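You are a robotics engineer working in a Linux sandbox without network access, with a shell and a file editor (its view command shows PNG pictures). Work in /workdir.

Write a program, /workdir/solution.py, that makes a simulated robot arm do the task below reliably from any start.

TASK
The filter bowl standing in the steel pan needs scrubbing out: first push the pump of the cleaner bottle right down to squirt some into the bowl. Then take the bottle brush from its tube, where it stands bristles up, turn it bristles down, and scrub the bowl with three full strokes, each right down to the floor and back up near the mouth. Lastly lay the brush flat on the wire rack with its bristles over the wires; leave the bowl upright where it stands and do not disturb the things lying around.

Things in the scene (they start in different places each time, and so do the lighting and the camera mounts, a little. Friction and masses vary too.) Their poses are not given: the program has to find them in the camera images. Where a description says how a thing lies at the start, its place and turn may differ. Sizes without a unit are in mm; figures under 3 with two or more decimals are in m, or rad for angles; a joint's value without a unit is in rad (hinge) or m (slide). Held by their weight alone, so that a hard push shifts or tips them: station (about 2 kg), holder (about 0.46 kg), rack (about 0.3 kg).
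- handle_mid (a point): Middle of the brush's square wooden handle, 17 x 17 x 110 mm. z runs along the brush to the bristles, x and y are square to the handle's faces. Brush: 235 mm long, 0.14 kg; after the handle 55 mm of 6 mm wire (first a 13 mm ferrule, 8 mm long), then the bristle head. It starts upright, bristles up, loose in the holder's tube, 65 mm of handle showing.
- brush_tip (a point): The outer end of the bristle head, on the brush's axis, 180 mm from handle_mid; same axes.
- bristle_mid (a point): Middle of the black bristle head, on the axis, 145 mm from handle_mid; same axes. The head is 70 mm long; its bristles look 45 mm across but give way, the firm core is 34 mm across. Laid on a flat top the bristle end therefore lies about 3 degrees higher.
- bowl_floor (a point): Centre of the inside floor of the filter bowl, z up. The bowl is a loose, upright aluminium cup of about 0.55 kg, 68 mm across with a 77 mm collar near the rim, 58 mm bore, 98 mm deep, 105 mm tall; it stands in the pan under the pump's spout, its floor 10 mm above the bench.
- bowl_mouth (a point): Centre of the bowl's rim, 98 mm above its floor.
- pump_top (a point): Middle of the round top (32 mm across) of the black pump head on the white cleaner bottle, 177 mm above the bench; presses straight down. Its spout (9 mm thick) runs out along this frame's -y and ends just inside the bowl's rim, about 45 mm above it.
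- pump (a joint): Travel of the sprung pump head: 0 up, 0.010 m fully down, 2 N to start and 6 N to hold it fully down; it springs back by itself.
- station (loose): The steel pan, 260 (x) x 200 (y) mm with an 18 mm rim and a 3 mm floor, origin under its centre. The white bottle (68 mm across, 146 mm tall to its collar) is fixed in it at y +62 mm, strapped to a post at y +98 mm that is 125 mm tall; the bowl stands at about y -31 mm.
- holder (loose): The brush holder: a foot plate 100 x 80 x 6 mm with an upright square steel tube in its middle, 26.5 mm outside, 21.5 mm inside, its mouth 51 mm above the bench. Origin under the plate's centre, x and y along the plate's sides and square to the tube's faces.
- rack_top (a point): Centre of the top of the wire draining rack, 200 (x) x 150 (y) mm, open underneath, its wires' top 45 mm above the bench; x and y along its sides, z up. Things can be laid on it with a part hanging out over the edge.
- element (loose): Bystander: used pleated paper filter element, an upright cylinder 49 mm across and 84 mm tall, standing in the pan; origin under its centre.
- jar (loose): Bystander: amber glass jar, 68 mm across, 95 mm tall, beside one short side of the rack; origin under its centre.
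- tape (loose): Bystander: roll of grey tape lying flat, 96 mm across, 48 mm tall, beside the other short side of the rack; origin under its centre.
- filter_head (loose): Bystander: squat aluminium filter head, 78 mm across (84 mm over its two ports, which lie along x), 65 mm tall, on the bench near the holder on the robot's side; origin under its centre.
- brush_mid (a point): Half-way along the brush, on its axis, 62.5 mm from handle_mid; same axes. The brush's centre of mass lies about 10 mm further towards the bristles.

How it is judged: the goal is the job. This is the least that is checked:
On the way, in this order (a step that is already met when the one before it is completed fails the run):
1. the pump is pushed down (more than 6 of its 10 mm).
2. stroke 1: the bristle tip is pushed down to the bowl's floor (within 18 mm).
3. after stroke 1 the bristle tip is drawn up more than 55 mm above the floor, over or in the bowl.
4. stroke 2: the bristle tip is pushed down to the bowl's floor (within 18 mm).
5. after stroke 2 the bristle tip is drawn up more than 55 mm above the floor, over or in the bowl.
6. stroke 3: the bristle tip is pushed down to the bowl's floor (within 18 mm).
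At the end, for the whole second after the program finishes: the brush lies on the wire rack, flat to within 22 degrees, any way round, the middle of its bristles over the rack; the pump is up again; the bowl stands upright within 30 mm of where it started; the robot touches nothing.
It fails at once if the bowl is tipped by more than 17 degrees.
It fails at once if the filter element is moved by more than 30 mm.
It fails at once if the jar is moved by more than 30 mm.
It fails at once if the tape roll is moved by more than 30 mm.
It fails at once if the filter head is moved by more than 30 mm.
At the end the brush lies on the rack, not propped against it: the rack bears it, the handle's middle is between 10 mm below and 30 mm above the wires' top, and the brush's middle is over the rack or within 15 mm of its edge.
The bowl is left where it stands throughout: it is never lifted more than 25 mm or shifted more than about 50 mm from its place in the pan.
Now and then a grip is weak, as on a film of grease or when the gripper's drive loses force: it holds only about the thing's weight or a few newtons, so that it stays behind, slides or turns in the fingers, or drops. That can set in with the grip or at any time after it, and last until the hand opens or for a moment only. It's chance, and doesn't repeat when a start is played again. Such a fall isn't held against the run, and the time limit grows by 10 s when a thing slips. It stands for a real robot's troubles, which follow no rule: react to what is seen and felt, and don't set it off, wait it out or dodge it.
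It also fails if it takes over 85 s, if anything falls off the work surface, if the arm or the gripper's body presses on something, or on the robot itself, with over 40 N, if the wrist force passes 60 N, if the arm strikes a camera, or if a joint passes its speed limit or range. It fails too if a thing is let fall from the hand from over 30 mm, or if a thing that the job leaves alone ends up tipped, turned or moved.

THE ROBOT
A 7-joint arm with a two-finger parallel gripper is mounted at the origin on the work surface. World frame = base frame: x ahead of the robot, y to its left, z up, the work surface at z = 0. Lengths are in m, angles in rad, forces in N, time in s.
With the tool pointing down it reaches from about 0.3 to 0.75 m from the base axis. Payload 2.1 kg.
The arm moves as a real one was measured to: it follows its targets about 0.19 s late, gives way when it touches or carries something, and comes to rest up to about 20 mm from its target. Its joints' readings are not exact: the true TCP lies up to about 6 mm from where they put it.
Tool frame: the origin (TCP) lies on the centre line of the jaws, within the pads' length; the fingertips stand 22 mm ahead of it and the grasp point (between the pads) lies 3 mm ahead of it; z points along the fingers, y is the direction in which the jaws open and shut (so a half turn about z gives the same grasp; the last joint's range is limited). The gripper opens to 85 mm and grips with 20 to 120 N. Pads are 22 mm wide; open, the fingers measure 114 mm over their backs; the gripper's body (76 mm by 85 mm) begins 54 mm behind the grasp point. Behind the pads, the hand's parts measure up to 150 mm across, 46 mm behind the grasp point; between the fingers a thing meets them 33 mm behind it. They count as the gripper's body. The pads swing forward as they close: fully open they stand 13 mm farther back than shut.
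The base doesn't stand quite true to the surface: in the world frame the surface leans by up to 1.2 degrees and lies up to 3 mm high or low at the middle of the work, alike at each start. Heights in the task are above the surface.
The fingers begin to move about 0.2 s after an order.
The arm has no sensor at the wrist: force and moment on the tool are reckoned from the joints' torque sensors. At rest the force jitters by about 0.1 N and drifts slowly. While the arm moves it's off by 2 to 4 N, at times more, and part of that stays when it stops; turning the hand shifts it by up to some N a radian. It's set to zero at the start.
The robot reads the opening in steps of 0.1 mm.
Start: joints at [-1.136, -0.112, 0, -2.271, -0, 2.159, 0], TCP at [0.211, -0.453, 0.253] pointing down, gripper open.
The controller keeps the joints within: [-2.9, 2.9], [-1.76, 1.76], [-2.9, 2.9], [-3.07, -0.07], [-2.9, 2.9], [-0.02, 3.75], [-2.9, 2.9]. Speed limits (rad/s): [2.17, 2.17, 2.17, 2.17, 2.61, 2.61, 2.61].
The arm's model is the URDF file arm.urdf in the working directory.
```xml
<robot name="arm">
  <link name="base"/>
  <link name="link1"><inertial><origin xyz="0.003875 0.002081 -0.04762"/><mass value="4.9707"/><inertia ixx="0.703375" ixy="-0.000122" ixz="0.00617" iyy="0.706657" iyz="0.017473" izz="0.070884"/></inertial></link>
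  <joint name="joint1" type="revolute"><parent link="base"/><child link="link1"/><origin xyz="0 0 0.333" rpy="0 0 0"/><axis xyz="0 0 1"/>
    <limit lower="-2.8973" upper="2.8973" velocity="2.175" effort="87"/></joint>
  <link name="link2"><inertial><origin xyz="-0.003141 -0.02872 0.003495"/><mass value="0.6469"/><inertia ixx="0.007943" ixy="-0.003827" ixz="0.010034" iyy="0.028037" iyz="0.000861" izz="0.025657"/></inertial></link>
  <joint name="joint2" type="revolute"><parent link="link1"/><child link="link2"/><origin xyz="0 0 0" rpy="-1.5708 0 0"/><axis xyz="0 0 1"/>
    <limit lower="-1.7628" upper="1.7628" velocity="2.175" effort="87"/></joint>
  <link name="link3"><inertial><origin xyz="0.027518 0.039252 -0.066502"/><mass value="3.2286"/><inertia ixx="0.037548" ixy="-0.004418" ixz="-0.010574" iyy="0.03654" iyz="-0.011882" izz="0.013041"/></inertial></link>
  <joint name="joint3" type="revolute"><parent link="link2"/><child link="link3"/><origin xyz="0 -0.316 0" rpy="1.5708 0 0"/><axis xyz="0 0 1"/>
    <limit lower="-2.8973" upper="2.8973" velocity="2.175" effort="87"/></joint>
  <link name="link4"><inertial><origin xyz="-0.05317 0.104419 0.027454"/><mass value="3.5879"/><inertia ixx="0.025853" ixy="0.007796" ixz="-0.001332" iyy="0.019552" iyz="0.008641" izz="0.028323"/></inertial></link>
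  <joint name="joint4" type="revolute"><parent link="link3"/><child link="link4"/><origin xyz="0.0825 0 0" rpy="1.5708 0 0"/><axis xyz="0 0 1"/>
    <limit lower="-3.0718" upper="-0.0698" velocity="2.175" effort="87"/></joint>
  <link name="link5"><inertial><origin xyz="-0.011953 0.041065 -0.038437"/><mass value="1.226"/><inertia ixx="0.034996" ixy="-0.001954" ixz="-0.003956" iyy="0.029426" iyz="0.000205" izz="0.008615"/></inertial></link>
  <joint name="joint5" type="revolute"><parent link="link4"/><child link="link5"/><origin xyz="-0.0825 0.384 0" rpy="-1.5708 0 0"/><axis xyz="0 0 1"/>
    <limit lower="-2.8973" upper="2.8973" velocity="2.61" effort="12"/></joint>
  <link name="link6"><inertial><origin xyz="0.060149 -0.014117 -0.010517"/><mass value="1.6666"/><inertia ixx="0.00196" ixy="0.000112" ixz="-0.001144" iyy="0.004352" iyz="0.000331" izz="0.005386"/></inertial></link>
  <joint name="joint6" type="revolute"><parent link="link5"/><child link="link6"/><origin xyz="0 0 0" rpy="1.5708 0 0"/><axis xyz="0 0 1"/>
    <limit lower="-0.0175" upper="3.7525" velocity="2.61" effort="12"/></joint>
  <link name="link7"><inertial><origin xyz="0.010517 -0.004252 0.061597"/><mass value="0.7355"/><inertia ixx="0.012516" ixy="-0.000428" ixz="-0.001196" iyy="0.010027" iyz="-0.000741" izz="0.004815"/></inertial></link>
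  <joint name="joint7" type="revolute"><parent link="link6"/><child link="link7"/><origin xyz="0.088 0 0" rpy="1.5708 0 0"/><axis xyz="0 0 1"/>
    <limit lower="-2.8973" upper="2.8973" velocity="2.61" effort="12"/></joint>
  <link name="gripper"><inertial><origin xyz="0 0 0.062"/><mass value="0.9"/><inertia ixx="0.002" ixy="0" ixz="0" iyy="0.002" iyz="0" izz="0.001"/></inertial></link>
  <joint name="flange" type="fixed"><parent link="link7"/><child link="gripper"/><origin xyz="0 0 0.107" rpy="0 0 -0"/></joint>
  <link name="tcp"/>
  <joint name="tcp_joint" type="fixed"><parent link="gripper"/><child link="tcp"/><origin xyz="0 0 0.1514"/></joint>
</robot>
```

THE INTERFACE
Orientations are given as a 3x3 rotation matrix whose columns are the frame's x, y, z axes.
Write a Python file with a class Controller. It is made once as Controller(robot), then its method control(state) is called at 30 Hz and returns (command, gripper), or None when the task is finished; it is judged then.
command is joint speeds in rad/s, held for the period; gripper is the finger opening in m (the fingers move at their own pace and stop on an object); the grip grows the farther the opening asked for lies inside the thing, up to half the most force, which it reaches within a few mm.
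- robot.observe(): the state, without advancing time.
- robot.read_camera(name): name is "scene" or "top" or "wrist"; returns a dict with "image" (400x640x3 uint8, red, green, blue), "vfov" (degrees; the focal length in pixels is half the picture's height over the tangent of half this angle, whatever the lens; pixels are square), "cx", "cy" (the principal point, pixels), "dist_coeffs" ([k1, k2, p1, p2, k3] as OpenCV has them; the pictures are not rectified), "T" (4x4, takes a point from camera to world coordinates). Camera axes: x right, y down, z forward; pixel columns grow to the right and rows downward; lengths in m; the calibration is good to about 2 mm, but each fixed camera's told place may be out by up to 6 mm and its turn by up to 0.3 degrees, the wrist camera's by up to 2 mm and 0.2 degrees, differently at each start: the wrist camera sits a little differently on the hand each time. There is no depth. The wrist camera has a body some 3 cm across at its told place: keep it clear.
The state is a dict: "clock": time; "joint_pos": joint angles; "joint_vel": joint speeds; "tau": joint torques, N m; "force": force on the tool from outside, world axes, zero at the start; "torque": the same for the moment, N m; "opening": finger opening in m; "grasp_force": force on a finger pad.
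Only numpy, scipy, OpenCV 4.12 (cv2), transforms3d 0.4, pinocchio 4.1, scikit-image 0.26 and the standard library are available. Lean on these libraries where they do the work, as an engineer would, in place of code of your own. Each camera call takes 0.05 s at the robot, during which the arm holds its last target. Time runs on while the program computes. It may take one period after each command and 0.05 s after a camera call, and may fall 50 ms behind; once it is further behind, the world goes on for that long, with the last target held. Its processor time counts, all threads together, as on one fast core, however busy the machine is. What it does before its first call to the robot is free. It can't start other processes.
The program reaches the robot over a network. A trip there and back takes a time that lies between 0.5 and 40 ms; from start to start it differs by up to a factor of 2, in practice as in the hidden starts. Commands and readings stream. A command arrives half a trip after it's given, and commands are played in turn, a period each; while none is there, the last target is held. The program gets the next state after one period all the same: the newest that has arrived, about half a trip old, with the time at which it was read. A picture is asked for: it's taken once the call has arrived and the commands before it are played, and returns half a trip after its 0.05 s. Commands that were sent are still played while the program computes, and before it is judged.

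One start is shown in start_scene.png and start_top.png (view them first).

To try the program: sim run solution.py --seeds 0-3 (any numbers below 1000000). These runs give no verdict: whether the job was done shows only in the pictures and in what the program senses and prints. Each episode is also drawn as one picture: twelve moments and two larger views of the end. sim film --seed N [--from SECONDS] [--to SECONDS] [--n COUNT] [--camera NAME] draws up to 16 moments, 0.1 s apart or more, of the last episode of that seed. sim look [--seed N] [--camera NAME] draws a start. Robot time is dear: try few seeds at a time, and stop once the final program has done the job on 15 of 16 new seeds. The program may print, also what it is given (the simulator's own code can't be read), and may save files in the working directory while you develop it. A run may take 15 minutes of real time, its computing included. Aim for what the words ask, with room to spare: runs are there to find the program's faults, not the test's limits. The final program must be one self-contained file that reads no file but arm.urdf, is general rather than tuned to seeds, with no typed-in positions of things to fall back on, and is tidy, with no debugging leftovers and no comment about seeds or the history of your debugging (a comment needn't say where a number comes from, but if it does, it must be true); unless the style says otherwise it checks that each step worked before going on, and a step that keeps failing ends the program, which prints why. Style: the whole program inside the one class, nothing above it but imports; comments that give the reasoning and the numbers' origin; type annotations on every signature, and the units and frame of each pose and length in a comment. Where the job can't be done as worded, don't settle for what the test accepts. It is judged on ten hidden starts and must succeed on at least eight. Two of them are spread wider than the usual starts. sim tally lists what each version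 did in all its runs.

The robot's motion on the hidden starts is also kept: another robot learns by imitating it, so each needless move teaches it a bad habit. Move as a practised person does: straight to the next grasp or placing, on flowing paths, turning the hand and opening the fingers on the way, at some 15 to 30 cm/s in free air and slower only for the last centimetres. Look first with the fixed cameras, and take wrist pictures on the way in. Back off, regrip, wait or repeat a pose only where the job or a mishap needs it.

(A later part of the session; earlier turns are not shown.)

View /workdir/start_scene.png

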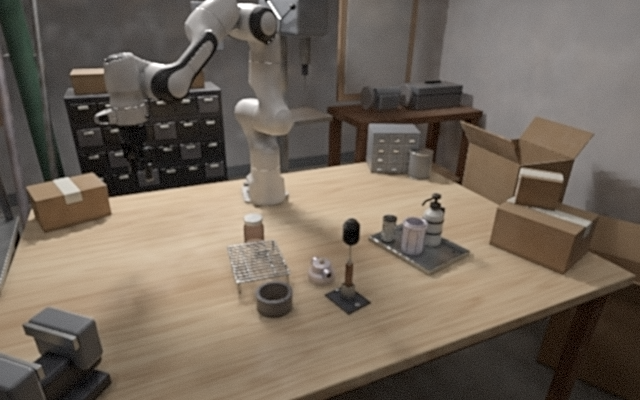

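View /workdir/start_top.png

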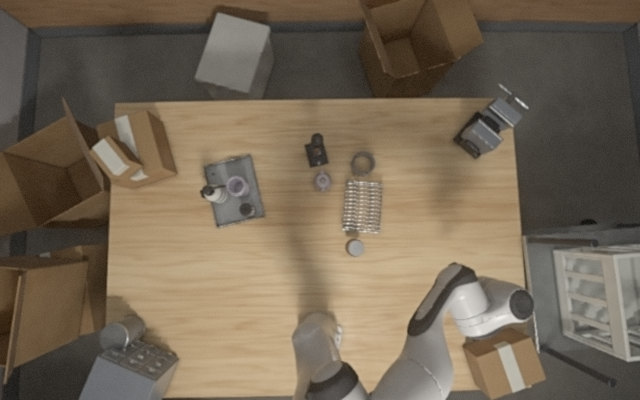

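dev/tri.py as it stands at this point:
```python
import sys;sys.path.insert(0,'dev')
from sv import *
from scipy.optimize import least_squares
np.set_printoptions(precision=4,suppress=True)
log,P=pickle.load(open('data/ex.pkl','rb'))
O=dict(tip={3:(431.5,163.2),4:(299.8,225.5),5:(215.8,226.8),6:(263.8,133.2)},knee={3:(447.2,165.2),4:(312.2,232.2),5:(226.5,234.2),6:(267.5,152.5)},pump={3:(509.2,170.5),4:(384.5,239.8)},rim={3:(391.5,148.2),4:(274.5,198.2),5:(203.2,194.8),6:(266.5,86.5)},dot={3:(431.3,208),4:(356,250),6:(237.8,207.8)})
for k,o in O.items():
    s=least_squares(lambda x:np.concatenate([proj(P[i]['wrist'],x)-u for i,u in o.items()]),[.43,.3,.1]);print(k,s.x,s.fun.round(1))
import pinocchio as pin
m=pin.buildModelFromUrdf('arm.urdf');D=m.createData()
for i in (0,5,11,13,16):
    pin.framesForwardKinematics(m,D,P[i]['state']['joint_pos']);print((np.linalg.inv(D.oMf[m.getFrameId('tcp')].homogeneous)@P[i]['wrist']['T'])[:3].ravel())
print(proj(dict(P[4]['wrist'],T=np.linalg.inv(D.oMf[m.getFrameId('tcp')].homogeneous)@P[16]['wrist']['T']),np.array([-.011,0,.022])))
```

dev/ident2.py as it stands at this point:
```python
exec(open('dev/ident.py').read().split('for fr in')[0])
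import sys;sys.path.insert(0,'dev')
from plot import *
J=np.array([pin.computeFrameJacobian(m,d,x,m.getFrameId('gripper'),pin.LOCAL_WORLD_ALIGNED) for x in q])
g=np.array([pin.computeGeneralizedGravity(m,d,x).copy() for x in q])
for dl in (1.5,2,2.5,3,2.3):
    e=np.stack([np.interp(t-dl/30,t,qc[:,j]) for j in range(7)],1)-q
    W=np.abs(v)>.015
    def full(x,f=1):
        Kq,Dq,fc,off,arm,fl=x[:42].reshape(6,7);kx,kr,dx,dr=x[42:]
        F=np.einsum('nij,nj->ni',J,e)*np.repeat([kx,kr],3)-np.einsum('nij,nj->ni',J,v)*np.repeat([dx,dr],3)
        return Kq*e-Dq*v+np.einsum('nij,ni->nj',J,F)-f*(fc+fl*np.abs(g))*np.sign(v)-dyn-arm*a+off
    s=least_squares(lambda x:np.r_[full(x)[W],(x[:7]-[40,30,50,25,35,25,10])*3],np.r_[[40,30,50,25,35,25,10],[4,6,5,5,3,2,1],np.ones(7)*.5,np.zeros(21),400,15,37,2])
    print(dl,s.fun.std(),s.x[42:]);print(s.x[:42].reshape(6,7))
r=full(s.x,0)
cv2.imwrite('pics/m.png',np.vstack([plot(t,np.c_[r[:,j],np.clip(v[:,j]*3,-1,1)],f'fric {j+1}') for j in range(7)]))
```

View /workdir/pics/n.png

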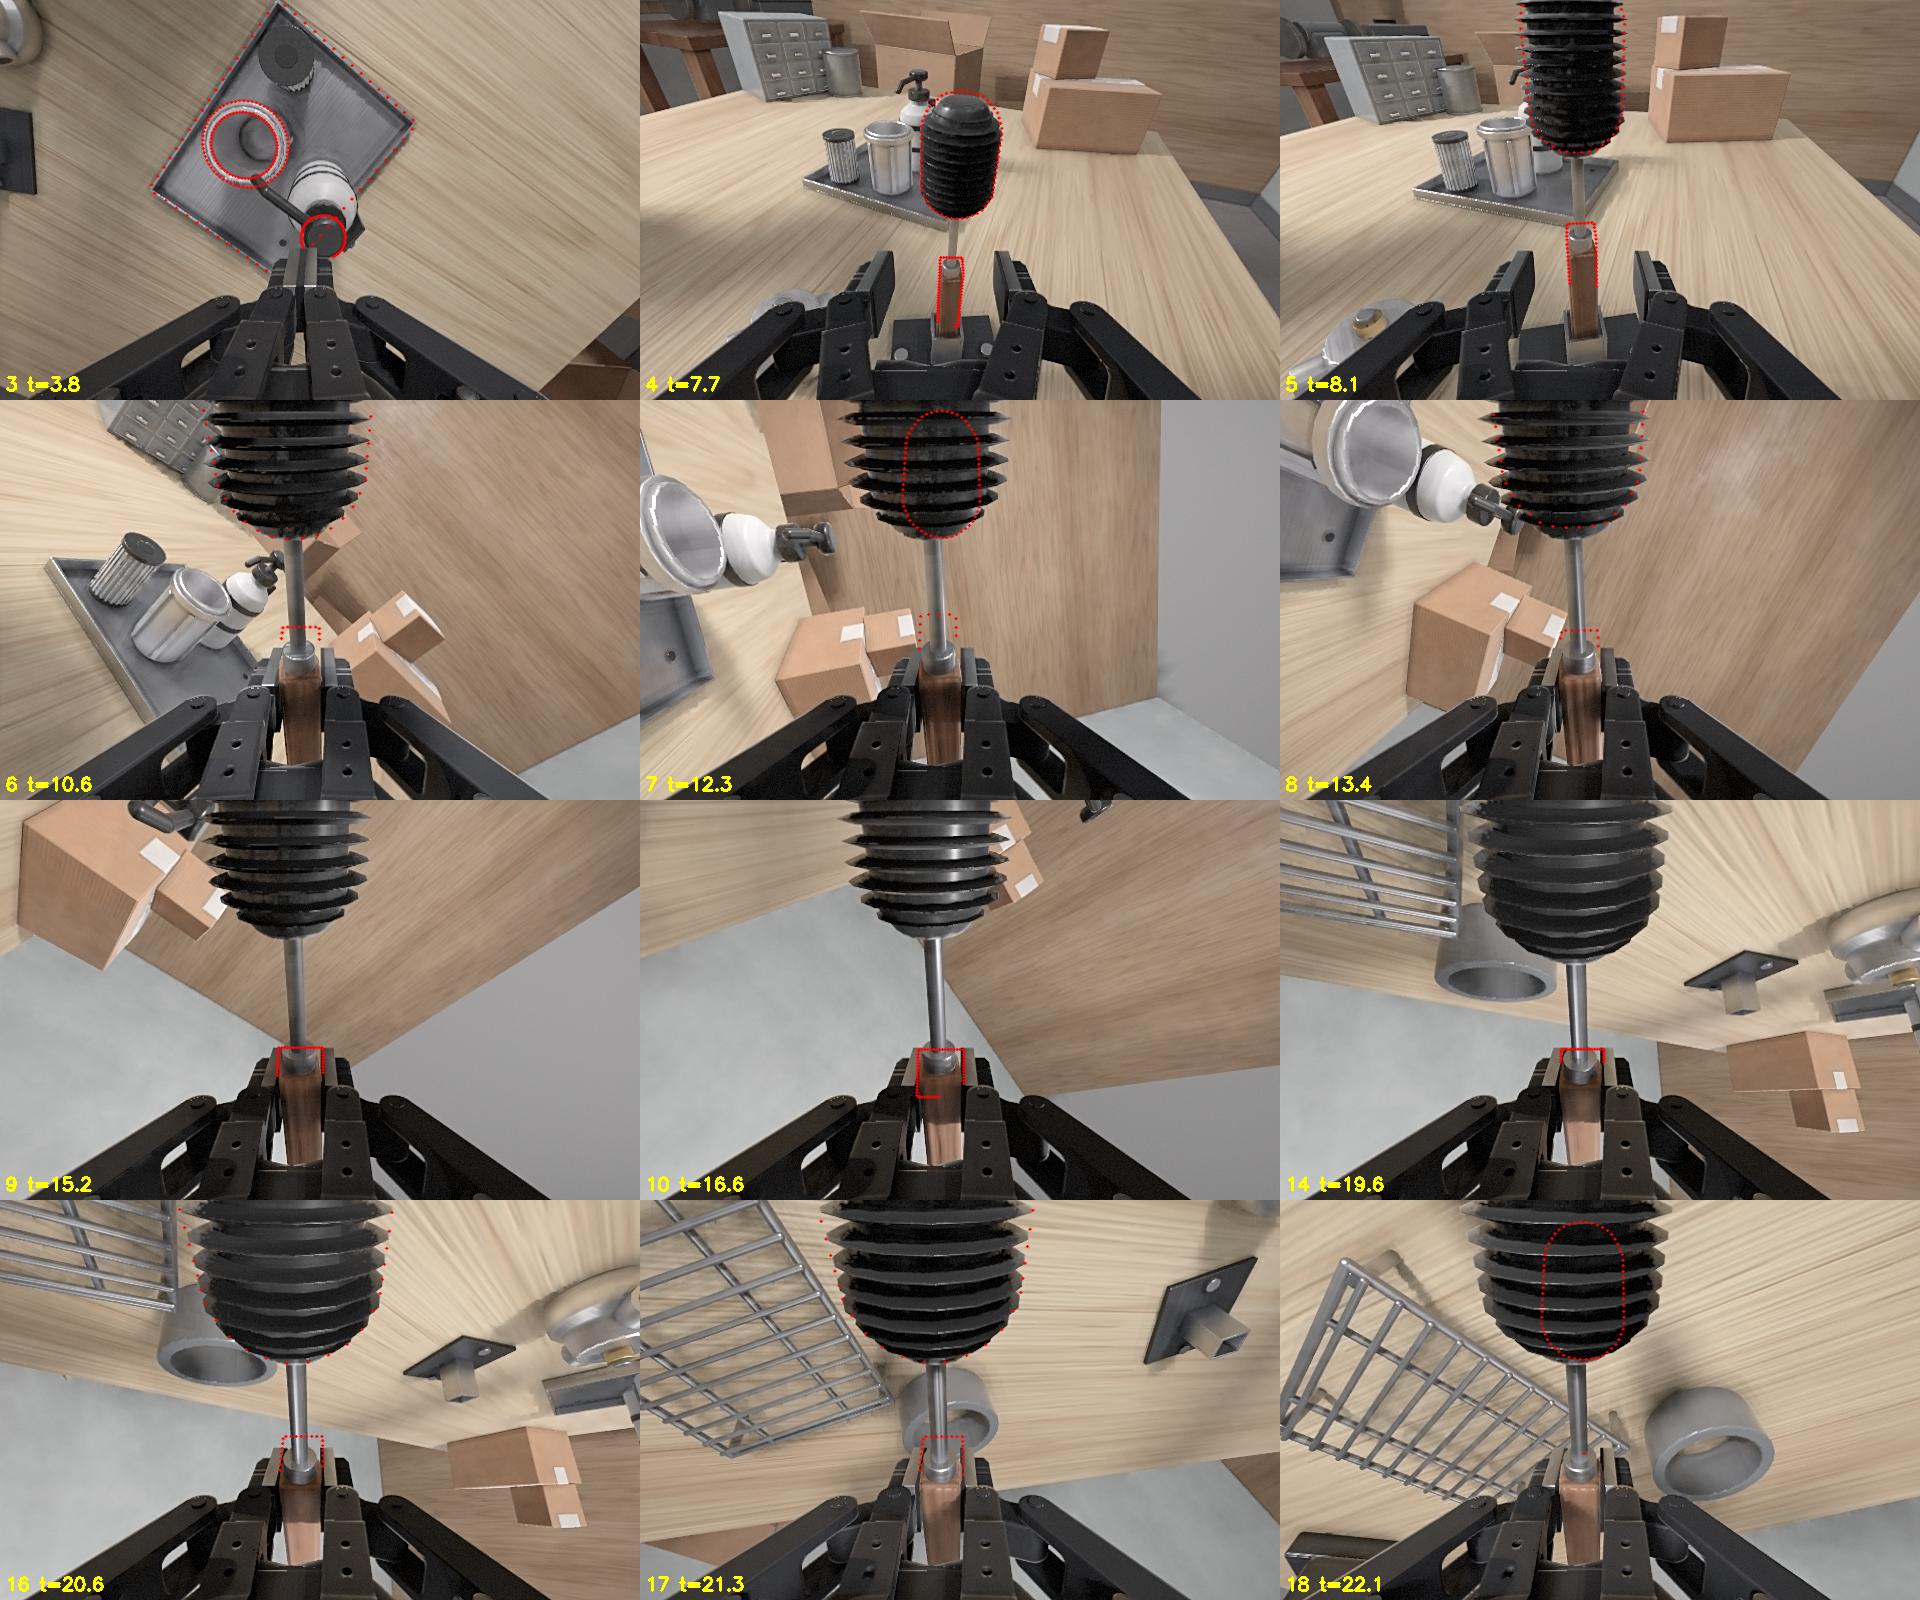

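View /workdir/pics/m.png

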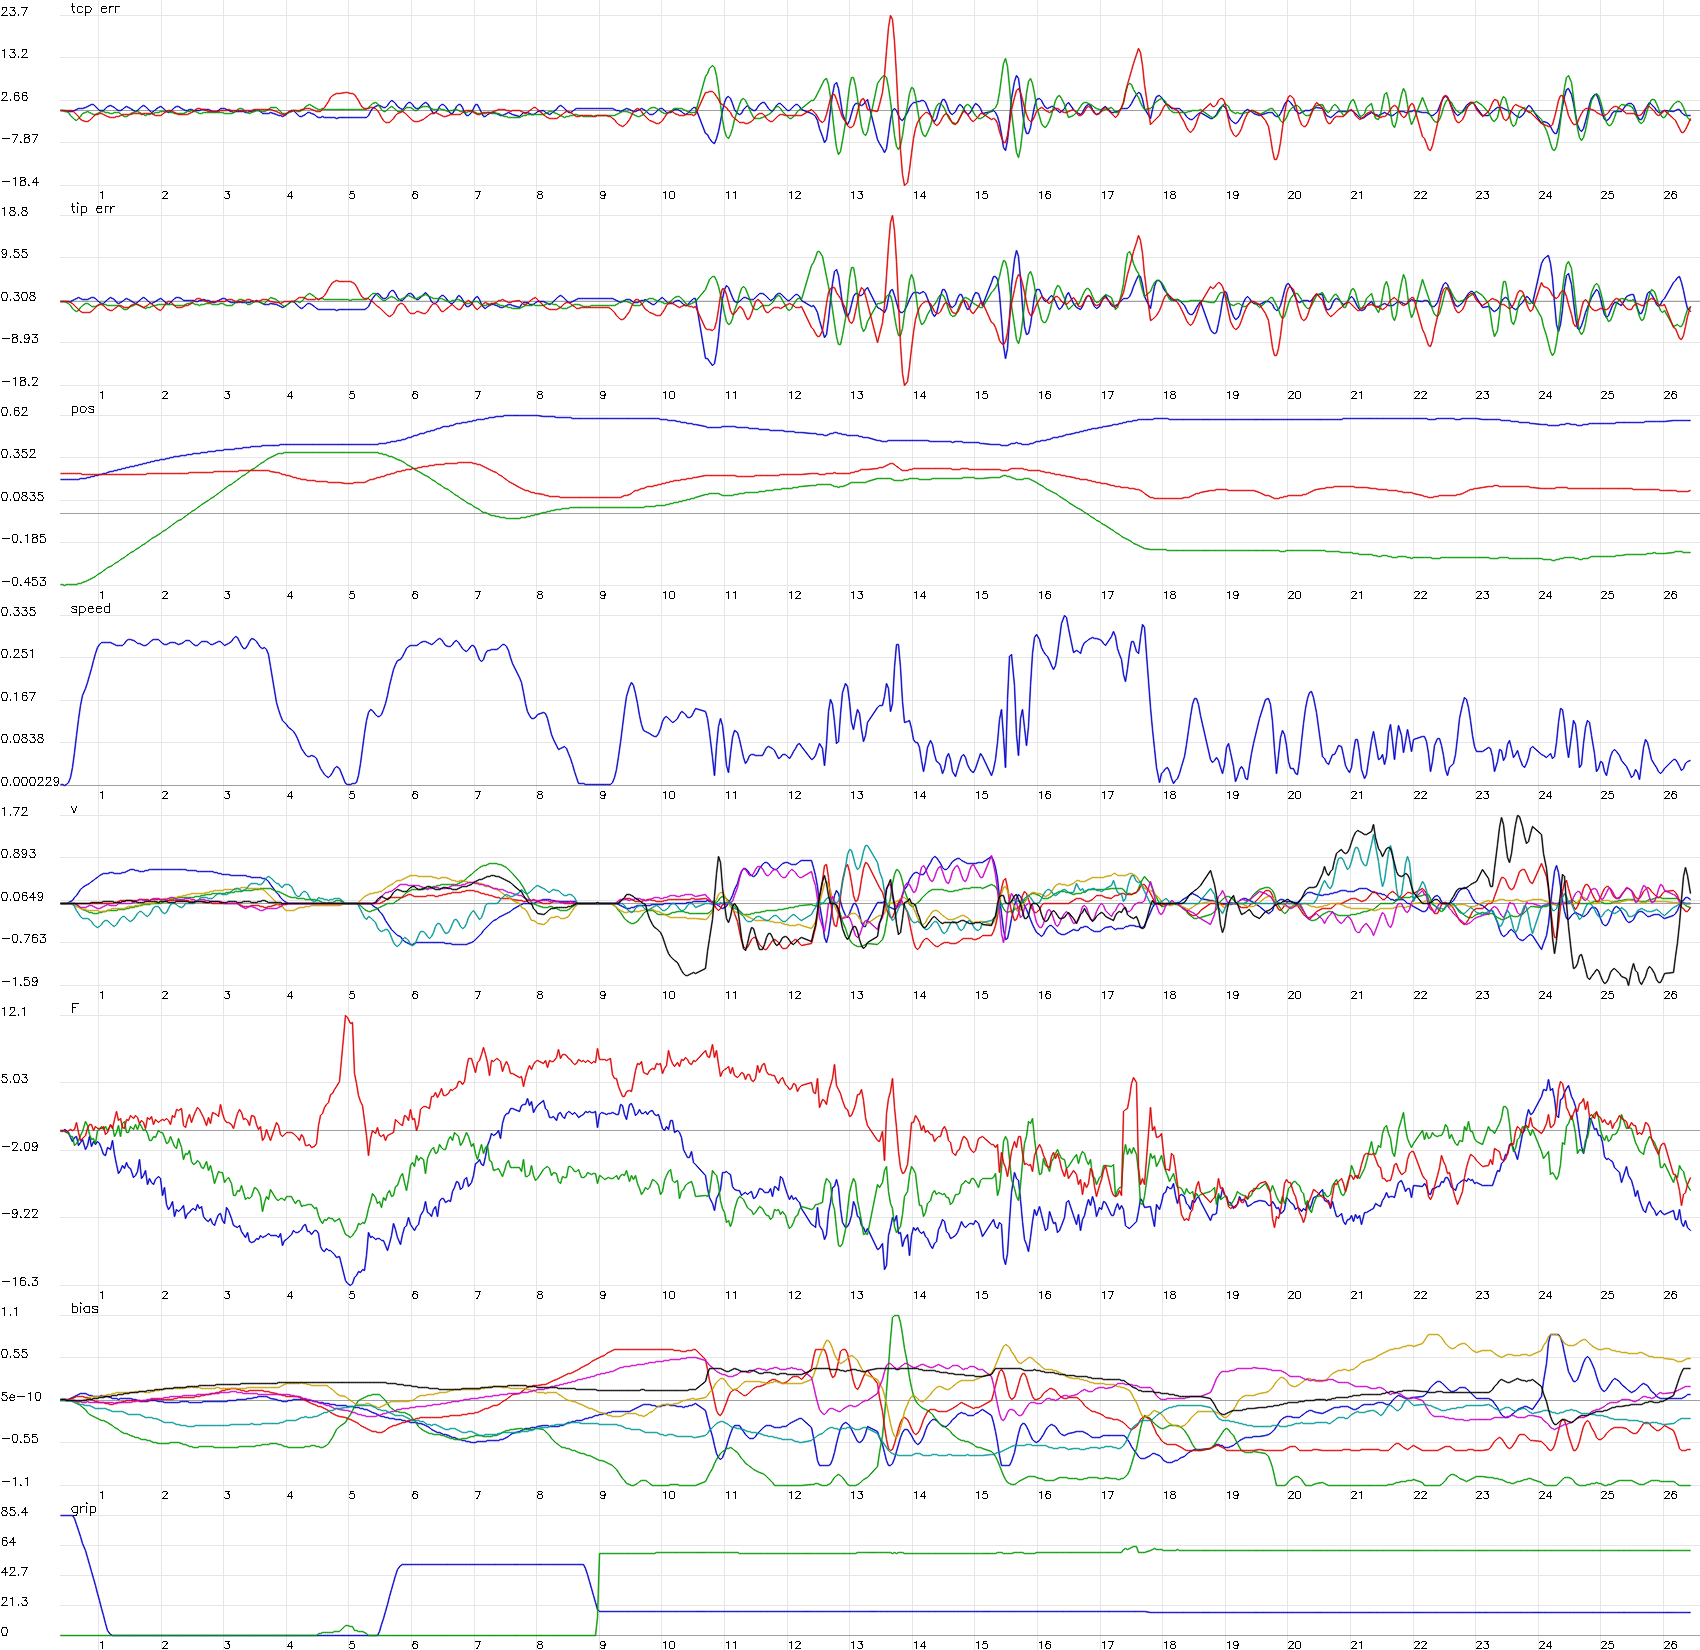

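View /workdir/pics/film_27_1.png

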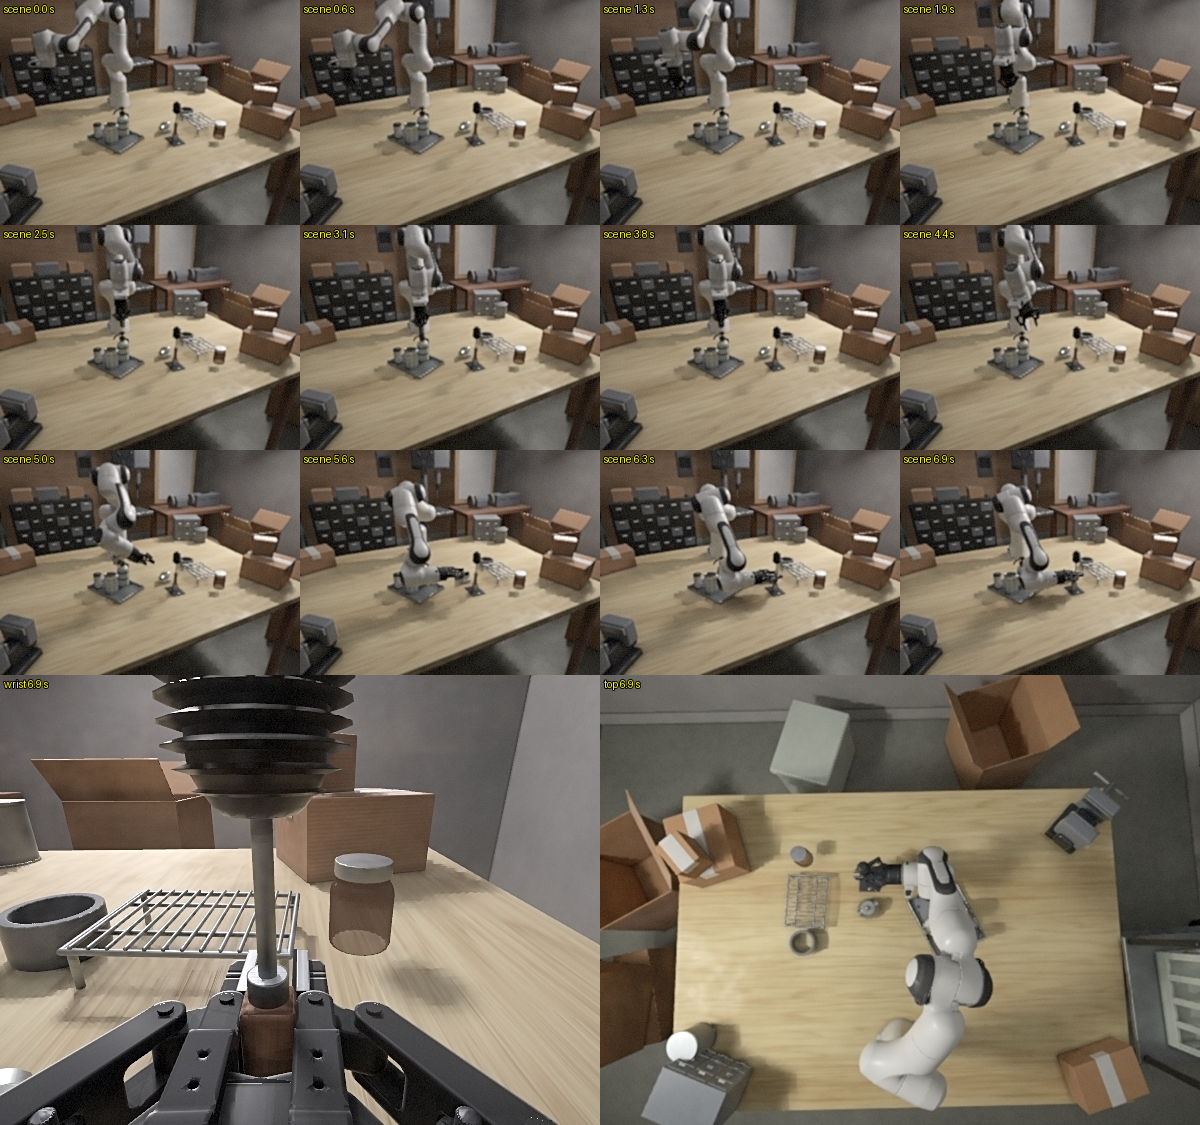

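```bash
cd /workdir; python -c "
import cv2,numpy as np,pickle
log,P=pickle.load(open('data/ex.pkl','rb'));L,V,F=pickle.load(open('data/run0.pkl','rb'))
def c(I,x,y,n):
    z=900//n;im=cv2.resize(I[y:y+n,x:x+n],None,fx=z,fy=z,interpolation=2);im=((im/255)**.6*255).astype('u1')
    for k in range(0,n,10): cv2.putText(im,str(x+k),(k*z,10),0,.35,(255,0,0));cv2.putText(im,str(y+k),(0,k*z),0,.35,(255,0,0))
    return im
cv2.imwrite('pics/m.png',np.vstack([np.hstack([c(P[15]['wrist']['image'],260,230,100),c(V[4]['image'],245,80,150)]),np.hstack([c(V[5]['image'],205,0,180),c(V[9]['image'],200,0,180)])])[...,::-1])"; cp data/run0.pkl data/run0a.pkl
```

View /workdir/pics/m.png

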